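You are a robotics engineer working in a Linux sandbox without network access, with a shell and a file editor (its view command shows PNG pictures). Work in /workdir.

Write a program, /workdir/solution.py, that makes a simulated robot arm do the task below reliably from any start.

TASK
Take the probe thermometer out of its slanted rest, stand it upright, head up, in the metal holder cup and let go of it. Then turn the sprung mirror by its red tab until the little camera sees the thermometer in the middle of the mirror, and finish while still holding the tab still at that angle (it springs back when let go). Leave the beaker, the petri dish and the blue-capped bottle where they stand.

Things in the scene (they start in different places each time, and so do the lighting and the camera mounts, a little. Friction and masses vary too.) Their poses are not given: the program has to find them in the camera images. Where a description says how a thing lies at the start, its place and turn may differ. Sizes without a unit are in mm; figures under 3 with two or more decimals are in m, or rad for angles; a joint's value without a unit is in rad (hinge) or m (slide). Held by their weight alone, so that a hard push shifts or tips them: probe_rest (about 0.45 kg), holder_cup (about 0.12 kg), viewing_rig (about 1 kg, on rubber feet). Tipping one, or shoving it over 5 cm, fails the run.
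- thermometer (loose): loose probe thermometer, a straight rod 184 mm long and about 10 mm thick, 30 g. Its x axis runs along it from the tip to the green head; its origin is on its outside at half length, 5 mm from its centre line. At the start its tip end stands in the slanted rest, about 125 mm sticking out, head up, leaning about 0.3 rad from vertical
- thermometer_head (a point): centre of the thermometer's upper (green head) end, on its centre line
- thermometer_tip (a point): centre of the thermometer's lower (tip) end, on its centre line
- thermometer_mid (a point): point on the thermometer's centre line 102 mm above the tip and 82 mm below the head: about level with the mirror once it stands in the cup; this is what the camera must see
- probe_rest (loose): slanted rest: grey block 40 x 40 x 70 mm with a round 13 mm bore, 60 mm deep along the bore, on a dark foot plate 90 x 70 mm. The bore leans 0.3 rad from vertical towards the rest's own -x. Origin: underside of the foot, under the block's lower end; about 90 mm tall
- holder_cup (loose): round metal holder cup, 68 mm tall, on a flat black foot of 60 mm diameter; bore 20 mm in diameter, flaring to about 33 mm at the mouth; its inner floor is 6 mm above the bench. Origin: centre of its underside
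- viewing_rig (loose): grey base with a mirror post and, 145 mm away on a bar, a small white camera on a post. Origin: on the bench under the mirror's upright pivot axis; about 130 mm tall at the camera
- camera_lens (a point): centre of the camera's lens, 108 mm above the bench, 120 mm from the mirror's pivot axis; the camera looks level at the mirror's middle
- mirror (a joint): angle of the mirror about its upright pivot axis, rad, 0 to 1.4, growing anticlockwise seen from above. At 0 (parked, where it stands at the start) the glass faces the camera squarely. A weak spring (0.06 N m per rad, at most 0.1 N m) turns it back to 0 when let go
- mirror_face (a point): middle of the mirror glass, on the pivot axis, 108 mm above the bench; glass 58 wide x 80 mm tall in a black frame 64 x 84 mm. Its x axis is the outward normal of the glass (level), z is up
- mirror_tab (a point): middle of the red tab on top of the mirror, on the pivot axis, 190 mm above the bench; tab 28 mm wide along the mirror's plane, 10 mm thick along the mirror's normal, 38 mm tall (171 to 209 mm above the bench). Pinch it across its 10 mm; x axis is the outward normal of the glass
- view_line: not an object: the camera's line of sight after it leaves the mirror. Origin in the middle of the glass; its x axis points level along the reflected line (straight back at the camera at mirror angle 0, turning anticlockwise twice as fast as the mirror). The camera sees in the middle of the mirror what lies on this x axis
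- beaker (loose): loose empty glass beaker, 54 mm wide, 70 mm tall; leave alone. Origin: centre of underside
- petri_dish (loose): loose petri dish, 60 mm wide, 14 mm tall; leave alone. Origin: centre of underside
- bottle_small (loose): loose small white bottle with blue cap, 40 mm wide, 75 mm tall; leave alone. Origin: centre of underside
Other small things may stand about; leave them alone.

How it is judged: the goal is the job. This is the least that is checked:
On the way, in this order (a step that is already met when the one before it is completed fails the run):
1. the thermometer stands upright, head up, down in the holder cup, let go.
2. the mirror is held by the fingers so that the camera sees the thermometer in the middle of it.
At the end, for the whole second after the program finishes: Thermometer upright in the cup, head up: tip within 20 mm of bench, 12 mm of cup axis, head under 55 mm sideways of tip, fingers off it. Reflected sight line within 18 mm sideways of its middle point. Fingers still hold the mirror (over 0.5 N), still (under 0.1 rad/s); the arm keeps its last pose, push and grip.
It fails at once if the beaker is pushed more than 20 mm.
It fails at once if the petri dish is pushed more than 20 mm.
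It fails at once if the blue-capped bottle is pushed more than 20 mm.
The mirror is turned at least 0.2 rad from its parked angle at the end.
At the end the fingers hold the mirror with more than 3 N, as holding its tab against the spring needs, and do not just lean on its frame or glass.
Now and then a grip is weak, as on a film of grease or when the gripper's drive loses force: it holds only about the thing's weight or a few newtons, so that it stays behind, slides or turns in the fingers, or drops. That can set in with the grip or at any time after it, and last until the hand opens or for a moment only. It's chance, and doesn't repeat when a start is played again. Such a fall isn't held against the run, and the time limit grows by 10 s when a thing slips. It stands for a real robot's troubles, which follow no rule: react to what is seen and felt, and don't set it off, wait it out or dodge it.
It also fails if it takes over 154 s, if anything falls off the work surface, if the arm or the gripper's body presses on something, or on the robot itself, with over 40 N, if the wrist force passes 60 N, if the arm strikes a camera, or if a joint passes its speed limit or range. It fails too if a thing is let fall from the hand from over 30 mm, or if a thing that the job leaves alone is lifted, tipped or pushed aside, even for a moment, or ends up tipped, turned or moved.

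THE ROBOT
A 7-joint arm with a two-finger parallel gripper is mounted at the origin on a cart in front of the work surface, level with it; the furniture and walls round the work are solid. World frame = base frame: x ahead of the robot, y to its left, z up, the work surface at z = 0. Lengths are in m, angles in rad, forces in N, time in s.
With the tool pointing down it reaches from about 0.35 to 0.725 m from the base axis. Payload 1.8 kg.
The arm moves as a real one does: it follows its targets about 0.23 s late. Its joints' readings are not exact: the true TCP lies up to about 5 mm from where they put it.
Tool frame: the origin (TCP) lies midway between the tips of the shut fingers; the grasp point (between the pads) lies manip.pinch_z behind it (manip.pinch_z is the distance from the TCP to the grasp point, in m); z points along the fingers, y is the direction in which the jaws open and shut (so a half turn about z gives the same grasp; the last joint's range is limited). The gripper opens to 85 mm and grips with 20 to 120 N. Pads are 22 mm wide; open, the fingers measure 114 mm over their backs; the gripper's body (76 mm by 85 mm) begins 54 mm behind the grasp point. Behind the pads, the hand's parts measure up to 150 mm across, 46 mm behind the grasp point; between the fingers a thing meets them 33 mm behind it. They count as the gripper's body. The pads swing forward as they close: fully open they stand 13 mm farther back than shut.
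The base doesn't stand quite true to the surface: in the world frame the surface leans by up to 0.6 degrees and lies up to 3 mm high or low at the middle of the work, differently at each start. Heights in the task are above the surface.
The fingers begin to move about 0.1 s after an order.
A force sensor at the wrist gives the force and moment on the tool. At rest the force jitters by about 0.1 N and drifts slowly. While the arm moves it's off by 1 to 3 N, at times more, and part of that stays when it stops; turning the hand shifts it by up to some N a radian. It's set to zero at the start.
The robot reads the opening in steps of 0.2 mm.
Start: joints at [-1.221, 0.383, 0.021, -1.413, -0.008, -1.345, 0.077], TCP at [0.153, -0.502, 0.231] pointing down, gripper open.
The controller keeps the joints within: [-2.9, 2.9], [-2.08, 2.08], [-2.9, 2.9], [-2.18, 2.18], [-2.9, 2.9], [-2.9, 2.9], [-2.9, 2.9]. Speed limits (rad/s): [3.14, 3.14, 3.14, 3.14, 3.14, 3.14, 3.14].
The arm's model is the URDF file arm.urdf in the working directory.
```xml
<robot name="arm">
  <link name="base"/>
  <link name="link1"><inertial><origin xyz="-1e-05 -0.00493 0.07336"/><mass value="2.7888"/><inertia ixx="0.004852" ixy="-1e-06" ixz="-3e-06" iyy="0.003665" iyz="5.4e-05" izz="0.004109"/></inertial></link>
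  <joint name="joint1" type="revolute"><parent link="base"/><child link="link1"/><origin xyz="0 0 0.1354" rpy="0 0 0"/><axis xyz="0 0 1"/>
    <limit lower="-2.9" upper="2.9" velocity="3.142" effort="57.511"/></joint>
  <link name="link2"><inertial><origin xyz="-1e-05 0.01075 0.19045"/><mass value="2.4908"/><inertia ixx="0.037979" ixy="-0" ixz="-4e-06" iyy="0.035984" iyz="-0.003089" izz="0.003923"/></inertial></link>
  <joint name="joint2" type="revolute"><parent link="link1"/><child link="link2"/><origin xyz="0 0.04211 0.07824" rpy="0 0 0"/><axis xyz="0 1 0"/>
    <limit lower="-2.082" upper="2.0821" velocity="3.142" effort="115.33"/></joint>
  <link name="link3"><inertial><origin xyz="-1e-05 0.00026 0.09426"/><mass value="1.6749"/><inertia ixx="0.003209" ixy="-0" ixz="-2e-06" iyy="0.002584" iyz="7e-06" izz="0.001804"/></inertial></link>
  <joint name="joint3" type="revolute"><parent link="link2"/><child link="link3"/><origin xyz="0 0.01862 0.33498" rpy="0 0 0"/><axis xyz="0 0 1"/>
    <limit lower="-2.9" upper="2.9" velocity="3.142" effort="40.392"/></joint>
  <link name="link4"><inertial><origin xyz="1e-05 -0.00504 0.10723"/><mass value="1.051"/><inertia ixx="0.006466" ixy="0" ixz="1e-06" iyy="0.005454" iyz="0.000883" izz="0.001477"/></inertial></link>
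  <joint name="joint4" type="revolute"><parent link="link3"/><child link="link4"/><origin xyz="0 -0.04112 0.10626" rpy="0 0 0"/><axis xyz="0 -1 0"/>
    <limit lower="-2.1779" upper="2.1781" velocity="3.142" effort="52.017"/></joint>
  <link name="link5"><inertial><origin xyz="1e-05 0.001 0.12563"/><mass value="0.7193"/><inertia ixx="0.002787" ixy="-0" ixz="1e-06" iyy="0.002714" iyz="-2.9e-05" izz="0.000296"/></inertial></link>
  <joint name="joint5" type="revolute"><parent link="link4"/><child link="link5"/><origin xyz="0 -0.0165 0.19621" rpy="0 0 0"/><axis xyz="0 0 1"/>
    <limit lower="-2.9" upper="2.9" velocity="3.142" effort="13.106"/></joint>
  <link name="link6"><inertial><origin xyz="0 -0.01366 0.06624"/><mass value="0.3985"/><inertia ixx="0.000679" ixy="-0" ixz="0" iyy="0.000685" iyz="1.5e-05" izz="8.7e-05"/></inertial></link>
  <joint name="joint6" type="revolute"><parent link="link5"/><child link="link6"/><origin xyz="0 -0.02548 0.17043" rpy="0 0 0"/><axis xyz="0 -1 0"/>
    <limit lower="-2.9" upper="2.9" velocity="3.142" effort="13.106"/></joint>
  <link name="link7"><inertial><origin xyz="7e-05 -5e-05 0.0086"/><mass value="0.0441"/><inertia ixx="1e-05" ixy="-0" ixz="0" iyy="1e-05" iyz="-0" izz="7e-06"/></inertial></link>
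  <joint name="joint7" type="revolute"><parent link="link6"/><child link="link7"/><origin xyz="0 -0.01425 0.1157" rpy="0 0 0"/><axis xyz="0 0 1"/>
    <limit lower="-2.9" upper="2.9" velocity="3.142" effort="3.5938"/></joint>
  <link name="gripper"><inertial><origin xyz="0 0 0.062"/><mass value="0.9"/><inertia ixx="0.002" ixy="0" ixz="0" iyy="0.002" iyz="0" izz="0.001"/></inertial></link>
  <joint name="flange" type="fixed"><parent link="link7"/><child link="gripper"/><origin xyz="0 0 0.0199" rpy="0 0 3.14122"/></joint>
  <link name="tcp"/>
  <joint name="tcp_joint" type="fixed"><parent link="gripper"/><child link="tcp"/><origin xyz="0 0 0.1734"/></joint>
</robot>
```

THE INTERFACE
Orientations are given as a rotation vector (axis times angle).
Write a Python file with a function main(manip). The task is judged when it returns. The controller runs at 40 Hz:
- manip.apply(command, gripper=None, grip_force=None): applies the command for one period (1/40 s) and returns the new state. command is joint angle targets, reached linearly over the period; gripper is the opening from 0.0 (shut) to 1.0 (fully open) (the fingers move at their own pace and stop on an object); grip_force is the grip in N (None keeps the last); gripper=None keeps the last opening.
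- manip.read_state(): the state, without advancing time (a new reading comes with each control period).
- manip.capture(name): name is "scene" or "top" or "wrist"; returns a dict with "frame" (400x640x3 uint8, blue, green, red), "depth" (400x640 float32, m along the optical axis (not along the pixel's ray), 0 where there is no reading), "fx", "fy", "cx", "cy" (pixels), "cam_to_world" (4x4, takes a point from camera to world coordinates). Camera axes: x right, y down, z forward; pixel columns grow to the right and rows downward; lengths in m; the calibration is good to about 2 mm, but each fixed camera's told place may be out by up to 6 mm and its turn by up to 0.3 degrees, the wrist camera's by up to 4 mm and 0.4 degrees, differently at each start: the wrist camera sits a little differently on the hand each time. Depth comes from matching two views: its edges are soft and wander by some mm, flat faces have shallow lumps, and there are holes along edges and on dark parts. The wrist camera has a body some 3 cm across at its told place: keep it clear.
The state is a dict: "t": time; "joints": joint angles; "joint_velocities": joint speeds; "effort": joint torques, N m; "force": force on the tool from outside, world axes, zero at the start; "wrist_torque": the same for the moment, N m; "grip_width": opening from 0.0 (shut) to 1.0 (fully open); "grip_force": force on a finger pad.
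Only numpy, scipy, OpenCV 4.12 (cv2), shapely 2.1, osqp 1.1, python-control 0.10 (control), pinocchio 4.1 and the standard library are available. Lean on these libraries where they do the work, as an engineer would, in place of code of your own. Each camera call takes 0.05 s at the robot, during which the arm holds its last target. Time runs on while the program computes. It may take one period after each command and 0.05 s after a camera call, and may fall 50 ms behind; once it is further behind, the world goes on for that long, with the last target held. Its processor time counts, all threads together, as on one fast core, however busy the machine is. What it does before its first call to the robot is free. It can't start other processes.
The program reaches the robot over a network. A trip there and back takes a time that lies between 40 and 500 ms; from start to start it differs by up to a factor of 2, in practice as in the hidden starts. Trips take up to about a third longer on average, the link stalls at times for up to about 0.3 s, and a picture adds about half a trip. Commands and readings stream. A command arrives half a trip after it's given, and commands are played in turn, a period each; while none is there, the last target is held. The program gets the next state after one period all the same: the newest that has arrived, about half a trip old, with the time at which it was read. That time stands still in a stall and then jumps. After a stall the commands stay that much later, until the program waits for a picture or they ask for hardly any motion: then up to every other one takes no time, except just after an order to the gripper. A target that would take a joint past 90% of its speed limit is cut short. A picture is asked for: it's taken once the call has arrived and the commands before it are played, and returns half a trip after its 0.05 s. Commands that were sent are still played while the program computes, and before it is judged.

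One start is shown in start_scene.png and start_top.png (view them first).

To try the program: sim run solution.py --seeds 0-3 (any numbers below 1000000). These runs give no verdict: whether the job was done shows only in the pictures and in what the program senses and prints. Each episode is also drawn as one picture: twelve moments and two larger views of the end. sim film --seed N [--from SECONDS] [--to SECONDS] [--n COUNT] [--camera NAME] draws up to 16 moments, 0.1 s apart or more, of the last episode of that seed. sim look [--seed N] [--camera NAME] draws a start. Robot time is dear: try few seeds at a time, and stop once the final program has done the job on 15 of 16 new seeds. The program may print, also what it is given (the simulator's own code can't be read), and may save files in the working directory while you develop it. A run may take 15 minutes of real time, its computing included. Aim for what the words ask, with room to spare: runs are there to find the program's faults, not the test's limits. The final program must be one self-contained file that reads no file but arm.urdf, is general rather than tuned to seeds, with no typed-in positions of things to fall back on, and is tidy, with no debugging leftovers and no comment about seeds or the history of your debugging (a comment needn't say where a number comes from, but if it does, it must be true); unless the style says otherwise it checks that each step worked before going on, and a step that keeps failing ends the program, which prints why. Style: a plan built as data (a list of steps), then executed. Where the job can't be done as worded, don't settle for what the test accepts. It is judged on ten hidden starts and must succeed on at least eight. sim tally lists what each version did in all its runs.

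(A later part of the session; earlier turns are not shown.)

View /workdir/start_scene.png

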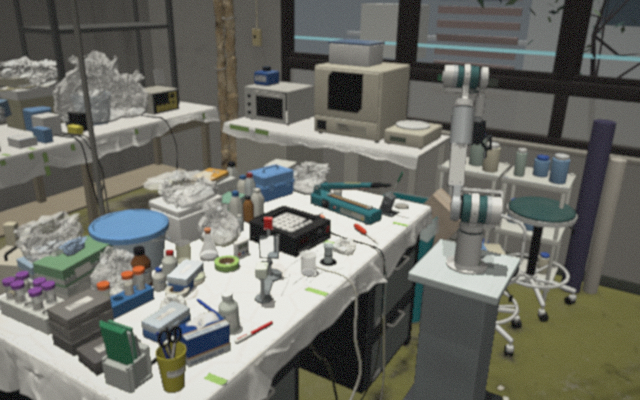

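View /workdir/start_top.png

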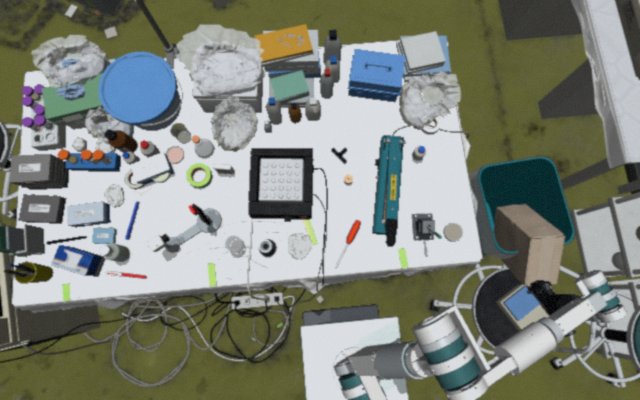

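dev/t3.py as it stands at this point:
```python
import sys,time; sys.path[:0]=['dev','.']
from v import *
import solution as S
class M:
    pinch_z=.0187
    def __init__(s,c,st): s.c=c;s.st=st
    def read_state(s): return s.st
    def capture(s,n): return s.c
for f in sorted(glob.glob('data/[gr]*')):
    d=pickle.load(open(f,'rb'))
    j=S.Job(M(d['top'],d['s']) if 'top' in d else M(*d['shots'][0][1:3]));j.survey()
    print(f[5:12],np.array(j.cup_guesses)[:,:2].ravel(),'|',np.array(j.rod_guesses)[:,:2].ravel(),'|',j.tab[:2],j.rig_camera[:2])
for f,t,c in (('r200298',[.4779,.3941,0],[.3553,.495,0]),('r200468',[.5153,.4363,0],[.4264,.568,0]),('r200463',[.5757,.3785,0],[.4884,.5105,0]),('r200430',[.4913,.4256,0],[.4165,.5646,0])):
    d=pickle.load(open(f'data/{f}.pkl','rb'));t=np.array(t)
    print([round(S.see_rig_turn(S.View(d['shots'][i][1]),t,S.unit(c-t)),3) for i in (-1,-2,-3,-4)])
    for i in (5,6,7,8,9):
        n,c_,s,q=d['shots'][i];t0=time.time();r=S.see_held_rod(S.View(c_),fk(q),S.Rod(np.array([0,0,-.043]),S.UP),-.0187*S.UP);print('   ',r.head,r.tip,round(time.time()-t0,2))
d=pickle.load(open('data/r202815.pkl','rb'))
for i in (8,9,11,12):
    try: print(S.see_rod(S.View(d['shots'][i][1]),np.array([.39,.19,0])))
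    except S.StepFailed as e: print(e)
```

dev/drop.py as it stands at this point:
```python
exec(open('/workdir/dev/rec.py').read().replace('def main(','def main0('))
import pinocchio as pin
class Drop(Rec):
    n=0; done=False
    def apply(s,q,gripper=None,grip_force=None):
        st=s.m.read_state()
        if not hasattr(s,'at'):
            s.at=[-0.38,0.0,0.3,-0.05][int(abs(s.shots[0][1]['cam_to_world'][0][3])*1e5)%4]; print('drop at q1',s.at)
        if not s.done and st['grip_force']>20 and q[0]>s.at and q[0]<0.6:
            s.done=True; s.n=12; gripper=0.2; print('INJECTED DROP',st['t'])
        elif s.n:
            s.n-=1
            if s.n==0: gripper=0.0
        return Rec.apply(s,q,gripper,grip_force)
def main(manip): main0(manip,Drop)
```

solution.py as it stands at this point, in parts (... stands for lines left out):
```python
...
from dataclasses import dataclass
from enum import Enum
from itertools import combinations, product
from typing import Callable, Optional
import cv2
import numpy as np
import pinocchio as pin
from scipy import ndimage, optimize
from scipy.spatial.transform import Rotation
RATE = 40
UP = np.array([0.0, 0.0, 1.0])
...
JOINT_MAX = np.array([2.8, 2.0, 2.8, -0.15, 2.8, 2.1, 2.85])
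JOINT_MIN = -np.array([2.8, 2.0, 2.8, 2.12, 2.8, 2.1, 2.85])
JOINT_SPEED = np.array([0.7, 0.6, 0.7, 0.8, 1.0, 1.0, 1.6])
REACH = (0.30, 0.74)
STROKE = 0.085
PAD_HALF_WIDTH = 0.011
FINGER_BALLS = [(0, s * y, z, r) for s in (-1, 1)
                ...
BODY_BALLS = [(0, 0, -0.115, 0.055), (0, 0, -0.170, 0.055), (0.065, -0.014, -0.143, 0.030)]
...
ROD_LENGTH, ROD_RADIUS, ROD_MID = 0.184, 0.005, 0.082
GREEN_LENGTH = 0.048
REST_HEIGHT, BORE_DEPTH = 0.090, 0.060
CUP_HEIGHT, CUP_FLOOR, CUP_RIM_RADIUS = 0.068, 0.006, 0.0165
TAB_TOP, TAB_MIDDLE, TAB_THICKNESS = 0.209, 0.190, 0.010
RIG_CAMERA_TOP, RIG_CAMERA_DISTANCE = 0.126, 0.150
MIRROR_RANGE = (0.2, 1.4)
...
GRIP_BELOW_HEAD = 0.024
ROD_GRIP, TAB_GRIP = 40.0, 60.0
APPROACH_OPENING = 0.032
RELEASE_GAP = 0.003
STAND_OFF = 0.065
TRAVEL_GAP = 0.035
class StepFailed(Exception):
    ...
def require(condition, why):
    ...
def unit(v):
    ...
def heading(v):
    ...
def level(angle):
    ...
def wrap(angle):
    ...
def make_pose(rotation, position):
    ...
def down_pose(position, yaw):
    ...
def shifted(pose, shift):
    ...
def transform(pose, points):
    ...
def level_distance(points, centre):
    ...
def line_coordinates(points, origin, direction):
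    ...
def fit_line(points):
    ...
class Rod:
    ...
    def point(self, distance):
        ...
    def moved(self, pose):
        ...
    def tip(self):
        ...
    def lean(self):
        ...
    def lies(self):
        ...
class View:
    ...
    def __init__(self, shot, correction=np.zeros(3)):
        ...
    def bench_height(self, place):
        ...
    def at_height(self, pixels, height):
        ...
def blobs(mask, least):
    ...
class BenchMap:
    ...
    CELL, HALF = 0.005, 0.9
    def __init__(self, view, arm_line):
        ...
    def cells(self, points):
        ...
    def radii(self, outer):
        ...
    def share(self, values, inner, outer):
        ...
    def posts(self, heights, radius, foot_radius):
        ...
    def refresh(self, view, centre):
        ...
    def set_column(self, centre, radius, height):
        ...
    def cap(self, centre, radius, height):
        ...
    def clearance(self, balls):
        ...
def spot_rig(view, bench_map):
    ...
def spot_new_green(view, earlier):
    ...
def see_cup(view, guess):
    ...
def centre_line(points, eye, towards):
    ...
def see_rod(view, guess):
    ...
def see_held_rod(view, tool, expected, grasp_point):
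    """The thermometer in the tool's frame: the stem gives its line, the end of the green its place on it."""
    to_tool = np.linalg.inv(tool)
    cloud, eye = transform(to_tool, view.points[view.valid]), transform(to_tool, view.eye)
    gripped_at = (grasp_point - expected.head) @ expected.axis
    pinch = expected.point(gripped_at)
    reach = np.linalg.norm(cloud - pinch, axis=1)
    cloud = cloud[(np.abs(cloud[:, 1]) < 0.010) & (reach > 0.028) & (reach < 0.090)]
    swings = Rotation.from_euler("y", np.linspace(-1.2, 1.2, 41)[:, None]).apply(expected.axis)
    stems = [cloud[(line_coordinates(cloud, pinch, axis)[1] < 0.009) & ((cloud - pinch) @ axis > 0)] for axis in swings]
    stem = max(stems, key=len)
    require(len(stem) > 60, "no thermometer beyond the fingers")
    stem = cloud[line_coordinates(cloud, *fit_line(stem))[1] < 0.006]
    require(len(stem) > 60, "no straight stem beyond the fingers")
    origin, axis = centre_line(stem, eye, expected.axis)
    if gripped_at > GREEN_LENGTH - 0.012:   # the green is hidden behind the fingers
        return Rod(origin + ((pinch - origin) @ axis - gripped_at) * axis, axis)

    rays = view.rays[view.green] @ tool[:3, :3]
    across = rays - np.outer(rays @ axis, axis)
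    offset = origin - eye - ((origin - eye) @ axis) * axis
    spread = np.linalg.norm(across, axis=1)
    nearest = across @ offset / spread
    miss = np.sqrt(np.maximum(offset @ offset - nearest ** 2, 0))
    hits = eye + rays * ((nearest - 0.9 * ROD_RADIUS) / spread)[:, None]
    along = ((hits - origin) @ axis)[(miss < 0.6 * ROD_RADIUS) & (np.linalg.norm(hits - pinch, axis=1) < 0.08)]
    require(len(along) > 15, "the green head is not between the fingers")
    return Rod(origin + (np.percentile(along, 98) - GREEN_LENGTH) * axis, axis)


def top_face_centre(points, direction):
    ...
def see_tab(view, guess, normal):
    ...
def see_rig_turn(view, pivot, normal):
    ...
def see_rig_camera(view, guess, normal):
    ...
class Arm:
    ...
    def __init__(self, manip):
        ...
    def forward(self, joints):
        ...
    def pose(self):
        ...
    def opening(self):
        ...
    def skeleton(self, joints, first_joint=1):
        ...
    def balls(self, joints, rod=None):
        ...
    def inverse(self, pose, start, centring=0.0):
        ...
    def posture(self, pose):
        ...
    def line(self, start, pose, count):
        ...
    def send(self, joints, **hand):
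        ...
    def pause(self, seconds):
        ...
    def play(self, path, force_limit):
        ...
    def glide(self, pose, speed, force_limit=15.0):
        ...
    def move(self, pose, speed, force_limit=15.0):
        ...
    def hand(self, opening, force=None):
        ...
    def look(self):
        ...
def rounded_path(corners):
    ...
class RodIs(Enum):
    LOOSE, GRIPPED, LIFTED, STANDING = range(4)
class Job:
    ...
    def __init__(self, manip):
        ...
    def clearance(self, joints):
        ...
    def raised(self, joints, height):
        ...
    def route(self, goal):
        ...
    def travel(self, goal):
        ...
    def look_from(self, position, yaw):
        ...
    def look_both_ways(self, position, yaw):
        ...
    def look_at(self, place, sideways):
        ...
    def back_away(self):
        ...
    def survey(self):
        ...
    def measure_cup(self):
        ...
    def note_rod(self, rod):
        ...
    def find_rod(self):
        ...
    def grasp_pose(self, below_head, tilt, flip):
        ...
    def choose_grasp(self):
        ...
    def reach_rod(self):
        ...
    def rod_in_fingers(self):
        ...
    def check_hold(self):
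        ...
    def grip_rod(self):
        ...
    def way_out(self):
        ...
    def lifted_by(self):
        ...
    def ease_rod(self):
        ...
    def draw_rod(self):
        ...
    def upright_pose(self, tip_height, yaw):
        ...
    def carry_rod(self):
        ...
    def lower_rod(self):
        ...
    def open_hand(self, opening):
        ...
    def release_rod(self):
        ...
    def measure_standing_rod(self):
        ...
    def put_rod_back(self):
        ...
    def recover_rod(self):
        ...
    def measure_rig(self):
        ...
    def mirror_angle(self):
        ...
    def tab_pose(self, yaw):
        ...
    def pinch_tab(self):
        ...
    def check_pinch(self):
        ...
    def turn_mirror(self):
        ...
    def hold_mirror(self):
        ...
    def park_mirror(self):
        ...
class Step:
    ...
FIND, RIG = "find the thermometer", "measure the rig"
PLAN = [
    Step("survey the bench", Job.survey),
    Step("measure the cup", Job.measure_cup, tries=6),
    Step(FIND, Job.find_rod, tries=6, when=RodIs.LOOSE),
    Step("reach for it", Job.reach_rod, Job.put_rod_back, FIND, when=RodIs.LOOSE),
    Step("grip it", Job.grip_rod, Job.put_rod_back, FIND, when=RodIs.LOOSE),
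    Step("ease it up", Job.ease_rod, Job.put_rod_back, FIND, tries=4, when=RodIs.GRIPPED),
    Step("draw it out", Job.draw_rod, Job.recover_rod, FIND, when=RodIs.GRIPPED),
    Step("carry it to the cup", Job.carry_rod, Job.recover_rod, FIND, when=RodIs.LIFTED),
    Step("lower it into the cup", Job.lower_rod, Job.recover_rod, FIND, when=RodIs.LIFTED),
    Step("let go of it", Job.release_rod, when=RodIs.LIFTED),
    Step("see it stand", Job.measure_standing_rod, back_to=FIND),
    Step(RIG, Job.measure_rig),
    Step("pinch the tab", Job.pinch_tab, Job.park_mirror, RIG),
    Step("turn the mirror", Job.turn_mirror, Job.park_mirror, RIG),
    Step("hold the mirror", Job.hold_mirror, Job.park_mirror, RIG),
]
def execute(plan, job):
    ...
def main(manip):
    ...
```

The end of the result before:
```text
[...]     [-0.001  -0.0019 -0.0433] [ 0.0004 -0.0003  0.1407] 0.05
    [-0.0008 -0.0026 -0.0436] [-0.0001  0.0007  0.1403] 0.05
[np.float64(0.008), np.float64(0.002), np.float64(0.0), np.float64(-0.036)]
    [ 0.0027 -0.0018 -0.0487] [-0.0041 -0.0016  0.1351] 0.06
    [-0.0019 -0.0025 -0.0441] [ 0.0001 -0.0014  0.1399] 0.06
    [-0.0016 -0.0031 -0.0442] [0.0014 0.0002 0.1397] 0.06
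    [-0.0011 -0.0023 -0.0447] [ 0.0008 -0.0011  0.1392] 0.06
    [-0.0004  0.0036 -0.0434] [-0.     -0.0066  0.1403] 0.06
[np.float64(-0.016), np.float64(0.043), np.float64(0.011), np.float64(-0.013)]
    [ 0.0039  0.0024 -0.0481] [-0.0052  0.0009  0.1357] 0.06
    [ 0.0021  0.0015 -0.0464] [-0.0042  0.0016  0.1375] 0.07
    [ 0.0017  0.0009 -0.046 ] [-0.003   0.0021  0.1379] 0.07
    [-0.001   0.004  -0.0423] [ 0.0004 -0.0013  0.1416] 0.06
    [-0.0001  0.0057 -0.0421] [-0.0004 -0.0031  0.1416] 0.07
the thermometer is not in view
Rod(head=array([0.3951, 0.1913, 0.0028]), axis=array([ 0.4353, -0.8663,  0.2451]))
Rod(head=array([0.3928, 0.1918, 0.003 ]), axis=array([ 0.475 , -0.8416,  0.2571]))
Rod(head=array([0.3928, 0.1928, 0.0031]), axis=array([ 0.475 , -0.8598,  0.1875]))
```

```bash
cd /workdir; python3 - <<'E'
exec(open('dev/ed.py').read())
rep("stem = cloud[line_coordinates(cloud, *fit_line(stem))[1] < 0.006]","stem = cloud[(line_coordinates(cloud, *fit_line(stem))[1] < 0.006) & ((cloud - pinch) @ expected.axis > 0)]")
save()
E
OMP_NUM_THREADS=1 python3 dev/t3.py | tail -28
sed -i 's/s.at=\[-0.38,0.0,0.3,-0.05\]/s.at=[-0.5,-0.3,-0.4,-0.2]/; s/st\[.grip_force.\]>20 and/st["grip_force"]>20 and s.high(q) and/' dev/drop.py
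sed -i 's/^    n=0; done=False/    n=0; done=False\n    def high(s,q):\n        if not hasattr(s,"a"): s.a=S.Arm(s.m)\n        return s.a.forward(q)[2,3]>0.27/' dev/drop.py
```

```bash
cd /workdir; time sim run dev/drop.py --seeds 14-17 | cut -c1-200
```

```text
[np.float64(0.016), np.float64(0.004), np.float64(0.028), np.float64(0.025)]
    [-0.0004  0.0025 -0.0433] [-0.0001 -0.0009  0.1407] 0.05
    [-0.0006  0.0028 -0.0427] [-0.0026 -0.0011  0.1413] 0.05
    [-0.0004  0.0019 -0.0434] [-0.0005 -0.0002  0.1406] 0.06
    [-0.0007  0.0016 -0.043 ] [ 0.0002 -0.0005  0.141 ] 0.06
    [-0.0011  0.0029 -0.042 ] [ 0.0008 -0.0016  0.1419] 0.05
[np.float64(-0.008), np.float64(0.009), np.float64(0.004), np.float64(0.004)]
    [-0.0009 -0.0005 -0.0436] [ 0.0001 -0.0019  0.1404] 0.06
    [-0.003  -0.0015 -0.0419] [0.0007 0.     0.1421] 0.06
    [-0.0011 -0.0005 -0.0437] [ 0.0007 -0.0012  0.1403] 0.06
    [-0.0014 -0.0007 -0.0428] [ 0.001  -0.0015  0.1411] 0.05
    [-0.0015 -0.0016 -0.0428] [ 0.0008 -0.0003  0.1412] 0.05
[np.float64(0.008), np.float64(0.002), np.float64(0.0), np.float64(-0.036)]
    [-0.0009 -0.0017 -0.0449] [ 0.0004 -0.0021  0.1391] 0.05
    [-0.002  -0.0012 -0.0437] [ 0.0004 -0.0026  0.1403] 0.06
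    [-0.0019 -0.002  -0.0441] [ 0.0019 -0.0008  0.1399] 0.06
    [-0.0016 -0.0013 -0.044 ] [ 0.0016 -0.0024  0.1399] 0.05
    [-0.0015 -0.0008 -0.0441] [ 0.0012 -0.0023  0.1399] 0.05
[np.float64(-0.016), np.float64(0.043), np.float64(0.011), np.float64(-0.013)]
    [ 0.0001  0.0024 -0.044 ] [-0.0009  0.0006  0.14  ] 0.05
    [-0.0009  0.0027 -0.0427] [-0.0008  0.0004  0.1413] 0.05
    [-0.0001  0.0022 -0.0436] [-0.0007  0.001   0.1404] 0.05
    [-0.0011  0.0032 -0.0425] [ 0.0006 -0.0004  0.1415] 0.05
    [-0.0009  0.0032 -0.0427] [ 0.0004 -0.0006  0.1412] 0.06
the thermometer is not in view
Rod(head=array([0.3951, 0.1913, 0.0028]), axis=array([ 0.4353, -0.8663,  0.2451]))
Rod(head=array([0.3928, 0.1918, 0.003 ]), axis=array([ 0.475 , -0.8416,  0.2571]))
Rod(head=array([0.3928, 0.1928, 0.0031]), axis=array([ 0.475 , -0.8598,  0.1875]))
```

```text
seed 14: ran (107.56 s, 1.03 s of it while the program computed)
  peaks (forces smoothed over 0.04 s; joint_speed as a share of its limit): {'wrist_N': 15.85, 'joint_speed': 0.52}
  printed:
      0.0 s  survey the bench
      0.0 s  measure the cup
    drop at q1 -0.3
    cup at [0.3923 0.231  0.0022], camera offset [ 0.0021 -0.0003 -0.    ]
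      8.8 s  find the thermometer
    thermometer head at [ 0.4806 -0.2769  0.2004], leaning 0.38
     12.3 s  reach for it
    thermometer head at [ 0.4802 -0.2771  0.2018], leaning 0.37
     18.7 s  grip it
    held: head [-0.0009  0.0011 -0.0432] tip [-0.0002  0.0004  0.1408] slid -0.0005 width 0.0091 force 39.1
     19.7 s  ease it up
    held: head [-0.0018  0.0009 -0.0426] tip [-0.0005  0.0004  0.1414] slid 0.0006 width 0.0091 force 39.0
     21.5 s  draw it out
    held: head [-0.0017  0.0008 -0.0426] tip [0.0012 0.0006 0.1414] slid 0.0000 width 0.0091 force 39.0
     23.7 s  carry it to the cup
    INJECTED DROP 25.1167
    'carry it to the cup' failed: the thermometer is not in the fingers
     30.9 s  find the thermometer
    'find the thermometer' failed: the thermometer is not in view
     35.7 s  find the thermometer
    thermometer head at [ 0.3695 -0.2335  0.0083], leaning 1.56
     50.8 s  reach for it
    thermometer head at [ 0.3681 -0.2359  0.0089], leaning 1.56
     63.5 s  grip it
     64.4 s  ease it up
    held: head [-0.0224  0.001  -0.007 ] tip [ 1.582e-01 -1.000e-04  2.800e-02] slid 0.0012 width 0.0080 force 40.5
     65.8 s  draw it out
    held: head [-0.0226  0.0005 -0.0073] tip [0.1579 0.0004 0.0283] slid -0.0003 width 0.0080 force 40.5
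     68.0 s  carry it to the cup
    held: head [-0.022   0.001  -0.0075] tip [ 1.586e-01 -1.000e-04  2.750e-02] slid 0.0006 width 0.0080 force 40.5
     72.2 s  lower it into the cup
    held: head [-0.0222  0.0006 -0.0076] tip [0.1585 0.0002 0.0275] slid -0.0002 width 0.0080 force 40.5
     77.9 s  let go of it
     80.8 s  see it stand
    thermometer head at [0.4259 0.2188 0.186 ], leaning 0.23
    standing: middles [[0.4089, 0.2257, 0.1074], [0.4082, 0.2255, 0.1049]], tip off by [-0.0048  0.0019  0.0046]
     86.5 s  measure the rig
    rig sights [[[0.5753, 0.384, 0.2121], [0.5021, 0.5232, 0.1294]], [[0.5751, 0.3848, 0.2117], [0.501, 0.5239, 0.1299]]]
     93.9 s  pinch the tab
    tab again [0.5762 0.3844 0.2125] [0.5752 0.3844 0.2119]
    pinch force [-0.09978106  0.85987866 -0.65863786]
    pinch width 0.0093 force 59.5
    100.7 s  turn the mirror
    turning the mirror by 0.923
    pinch width 0.0093 force 60.7
    105.0 s  hold the mirror
    rig turn 0.010
    pinch width 0.0093 force 60.7
    Done: the thermometer stands in the cup and the mirror is held on it.
    data/r208495.pkl end 105.925
seed 15: ran (85.55 s, 1.13 s of it while the program computed)
  peaks (forces smoothed over 0.04 s; joint_speed as a share of its limit): {'wrist_N': 2.0, 'joint_speed': 0.52}
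  printed:
      0.0 s  survey the bench
      0.0 s  measure the cup
    drop at q1 -0.3
    cup at [0.3948 0.2422 0.0039], camera offset [0.0004 0.0041 0.    ]
      9.2 s  find the thermometer
    thermometer head at [ 0.4773 -0.3082  0.1968], leaning 0.35
     13.5 s  reach for it
    thermometer head at [ 0.4767 -0.3068  0.1961], leaning 0.36
     20.5 s  grip it
    held: head [ 0.0001  0.0005 -0.0433] tip [ 0.0019 -0.0002  0.1407] slid -0.0006 width 0.0091 force 39.0
     21.6 s  ease it up
    held: head [ 0.0002 -0.     -0.0441] tip [0.0013 0.0009 0.1399] slid -0.0009 width 0.0091 force 38.9
     23.8 s  draw it out
    held: head [ 0.0009  0.0006 -0.0445] tip [ 0.0016 -0.0007  0.1395] slid -0.0003 width 0.0091 force 38.9
     26.2 s  carry it to the cup
    INJECTED DROP 27.7
    'carry it to the cup' failed: the thermometer is not in the fingers
     33.6 s  find the thermometer
    'find the thermometer' failed: the thermometer is not in view
     38.7 s  find the thermometer
    thermometer head at [ 0.4017 -0.1861  0.0053], leaning 1.54
     54.5 s  reach for it
    'reach for it' failed: the hand has no room to take the thermometer
     59.2 s  find the thermometer
    thermometer head at [ 0.4008 -0.1861  0.005 ], leaning 1.54
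     68.8 s  reach for it
    'reach for it' failed: the hand has no room to take the thermometer
     73.5 s  find the thermometer
    thermometer head at [ 0.4012 -0.1859  0.0048], leaning 1.54
     83.1 s  reach for it
    'reach for it' failed: the hand has no room to take the thermometer
    Giving up: 'reach for it' keeps failing: the hand has no room to take the thermometer
    data/r207834.pkl end 83.9417
seed 16: ran (76.0 s, 1.12 s of it while the program computed)
  peaks (forces smoothed over 0.04 s; joint_speed as a share of its limit): {'wrist_N': 3.81, 'joint_speed': 0.52}
  printed:
      0.0 s  survey the bench
      0.0 s  measure the cup
    drop at q1 -0.2
    cup at [0.4319 0.2548 0.0083], camera offset [ 0.0025  0.0009 -0.    ]
      8.6 s  find the thermometer
    thermometer head at [ 0.5521 -0.3019  0.2067], leaning 0.37
     12.0 s  reach for it
    thermometer head at [ 0.5504 -0.3005  0.207 ], leaning 0.38
     18.6 s  grip it
    held: head [-0.0006  0.0006 -0.0424] tip [ 0.0015 -0.0009  0.1416] slid 0.0003 width 0.0091 force 38.9
     19.6 s  ease it up
    held: head [ 0.0009  0.0001 -0.0441] tip [-0.0008 -0.0014  0.1399] slid -0.0017 width 0.0091 force 38.9
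     21.4 s  draw it out
    held: head [-0.0007  0.001  -0.0422] tip [ 0.0014 -0.0015  0.1417] slid 0.0018 width 0.0091 force 38.9
     23.6 s  carry it to the cup
    INJECTED DROP 25.225
    'carry it to the cup' failed: the thermometer is not in the fingers
     30.6 s  find the thermometer
    'find the thermometer' failed: the thermometer is not in view
     35.0 s  find the thermometer
    thermometer head at [ 0.4056 -0.093   0.0148], leaning 1.55
     49.0 s  reach for it
    'reach for it' failed: the hand has no room to take the thermometer
     53.3 s  find the thermometer
    thermometer head at [ 0.4052 -0.094   0.0142], leaning 1.56
     61.5 s  reach for it
    'reach for it' failed: the hand has no room to take the thermometer
     65.7 s  find the thermometer
    thermometer head at [ 0.4052 -0.0941  0.0141], leaning 1.56
     73.8 s  reach for it
    'reach for it' failed: the hand has no room to take the thermometer
    Giving up: 'reach for it' keeps failing: the hand has no room to take the thermometer
    data/r207699.pkl end 74.4917
seed 17: ran (142.18 s, 1.62 s of it while the program computed)
  peaks (forces smoothed over 0.04 s; joint_speed as a share of its limit): {'wrist_N': 12.2, 'joint_speed': 0.52}
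  printed:
      0.0 s  survey the bench
      0.0 s  measure the cup
    drop at q1 -0.3
    cup at [0.3839 0.2642 0.0081], camera offset [-0.0018  0.0008  0.    ]
      8.9 s  find the thermometer
    thermometer head at [ 0.4844 -0.3243  0.1998], leaning 0.37
     13.1 s  reach for it
    thermometer head at [ 0.4829 -0.3222  0.2007], leaning 0.38
     19.8 s  grip it
    held: head [ 0.0007 -0.0003 -0.0437] tip [-0.0008  0.0002  0.1403] slid -0.0010 width 0.0091 force 38.9
     20.8 s  ease it up
    held: head [-0.0001 -0.     -0.043 ] tip [-0.001 -0.     0.141] slid 0.0007 width 0.0091 force 38.9
     22.7 s  draw it out
    held: head [ 0.0005 -0.0001 -0.0436] tip [-0.0004  0.0003  0.1404] slid -0.0007 width 0.0091 force 38.9
     24.8 s  carry it to the cup
    INJECTED DROP 26.3583
    'carry it to the cup' failed: the thermometer is not in the fingers
     32.0 s  find the thermometer
    'find the thermometer' failed: the thermometer is not in view
     36.4 s  find the thermometer
    thermometer head at [ 0.4466 -0.2106  0.0093], leaning 1.55
     51.4 s  reach for it
    thermometer head at [ 0.447  -0.2113  0.0093], leaning 1.55
     64.7 s  grip it
     65.6 s  ease it up
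    held: head [-0.085  -0.0011 -0.0082] tip [ 0.099   0.0004 -0.0067] slid -0.0000 width 0.0077 force 39.3
     67.0 s  draw it out
    held: head [-0.085  -0.0005 -0.0081] tip [ 0.099   0.0006 -0.0068] slid -0.0000 width 0.0077 force 39.3
     69.1 s  carry it to the cup
    held: head [-0.085  -0.0005 -0.0086] tip [ 0.099   0.0005 -0.0073] slid -0.0000 width 0.0077 force 39.4
     74.5 s  lower it into the cup
    held: head [-0.0773 -0.0006  0.0296] tip [ 0.0983  0.0004 -0.0256] slid -0.0041 width 0.0077 force 39.4
     80.7 s  let go of it
     83.9 s  see it stand
    thermometer head at [0.3615 0.2713 0.1918], leaning 0.23
    standing: middles [[0.3799, 0.267, 0.1121], [0.3792, 0.2663, 0.1119]], tip off by [ 0.0179 -0.0034  0.0044]
    'see it stand' failed: the thermometer does not stand in the cup
     90.9 s  find the thermometer
    thermometer head at [0.362  0.2716 0.1921], leaning 0.22
     93.5 s  reach for it
    thermometer head at [0.3602 0.2717 0.1917], leaning 0.23
    100.0 s  grip it
    held: head [ 0.0019  0.0011 -0.0448] tip [ 0.0006 -0.0008  0.1392] slid -0.0021 width 0.0088 force 39.3
    101.0 s  ease it up
    held: head [ 0.0015 -0.0002 -0.0439] tip [0.0009 0.0016 0.1401] slid 0.0009 width 0.0088 force 39.2
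    102.9 s  draw it out
    held: head [ 0.0011 -0.0007 -0.0441] tip [0.0009 0.0013 0.1399] slid -0.0002 width 0.0088 force 39.2
    105.3 s  carry it to the cup
    held: head [ 0.001  -0.0009 -0.0441] tip [0.0015 0.0015 0.1399] slid 0.0000 width 0.0088 force 39.2
    108.1 s  lower it into the cup
    held: head [ 0.0003 -0.0007 -0.043 ] tip [0.0022 0.0013 0.141 ] slid 0.0011 width 0.0088 force 39.3
    113.8 s  let go of it
    116.7 s  see it stand
    thermometer head at [0.3894 0.222  0.191 ], leaning 0.26
    standing: middles [[0.3891, 0.2426, 0.1119], [0.3883, 0.2428, 0.1114]], tip off by [0.0036 0.0042 0.0047]
    121.7 s  measure the rig
    rig sights [[[0.5673, 0.3774, 0.2188], [0.4595, 0.4929, 0.1377]], [[0.5662, 0.3779, 0.2183], [0.4587, 0.4941, 0.1379]]]
    128.7 s  pinch the tab
    tab again [0.5676 0.378  0.2192] [0.5667 0.3777 0.2186]
    pinch force [ 0.23553529 -0.25211605 -2.2422513 ]
    pinch width 0.0091 force 59.6
    135.7 s  turn the mirror
    turning the mirror by 0.735
    pinch width 0.0091 force 60.8
    139.6 s  hold the mirror
    rig turn -0.005
    pinch width 0.0091 force 60.8
    Done: the thermometer stands in the cup and the mirror is held on it.
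    data/r209430.pkl end 140.5417
seed 14 drawn, picture: /workdir/pics/film_22_14.png
seed 15 drawn, picture: /workdir/pics/film_22_15.png
seed 16 drawn, picture: /workdir/pics/film_22_16.png
seed 17 drawn, picture: /workdir/pics/film_22_17.png
4 run

real	5m25.801s
user	0m0.050s
sys	0m0.003s
```

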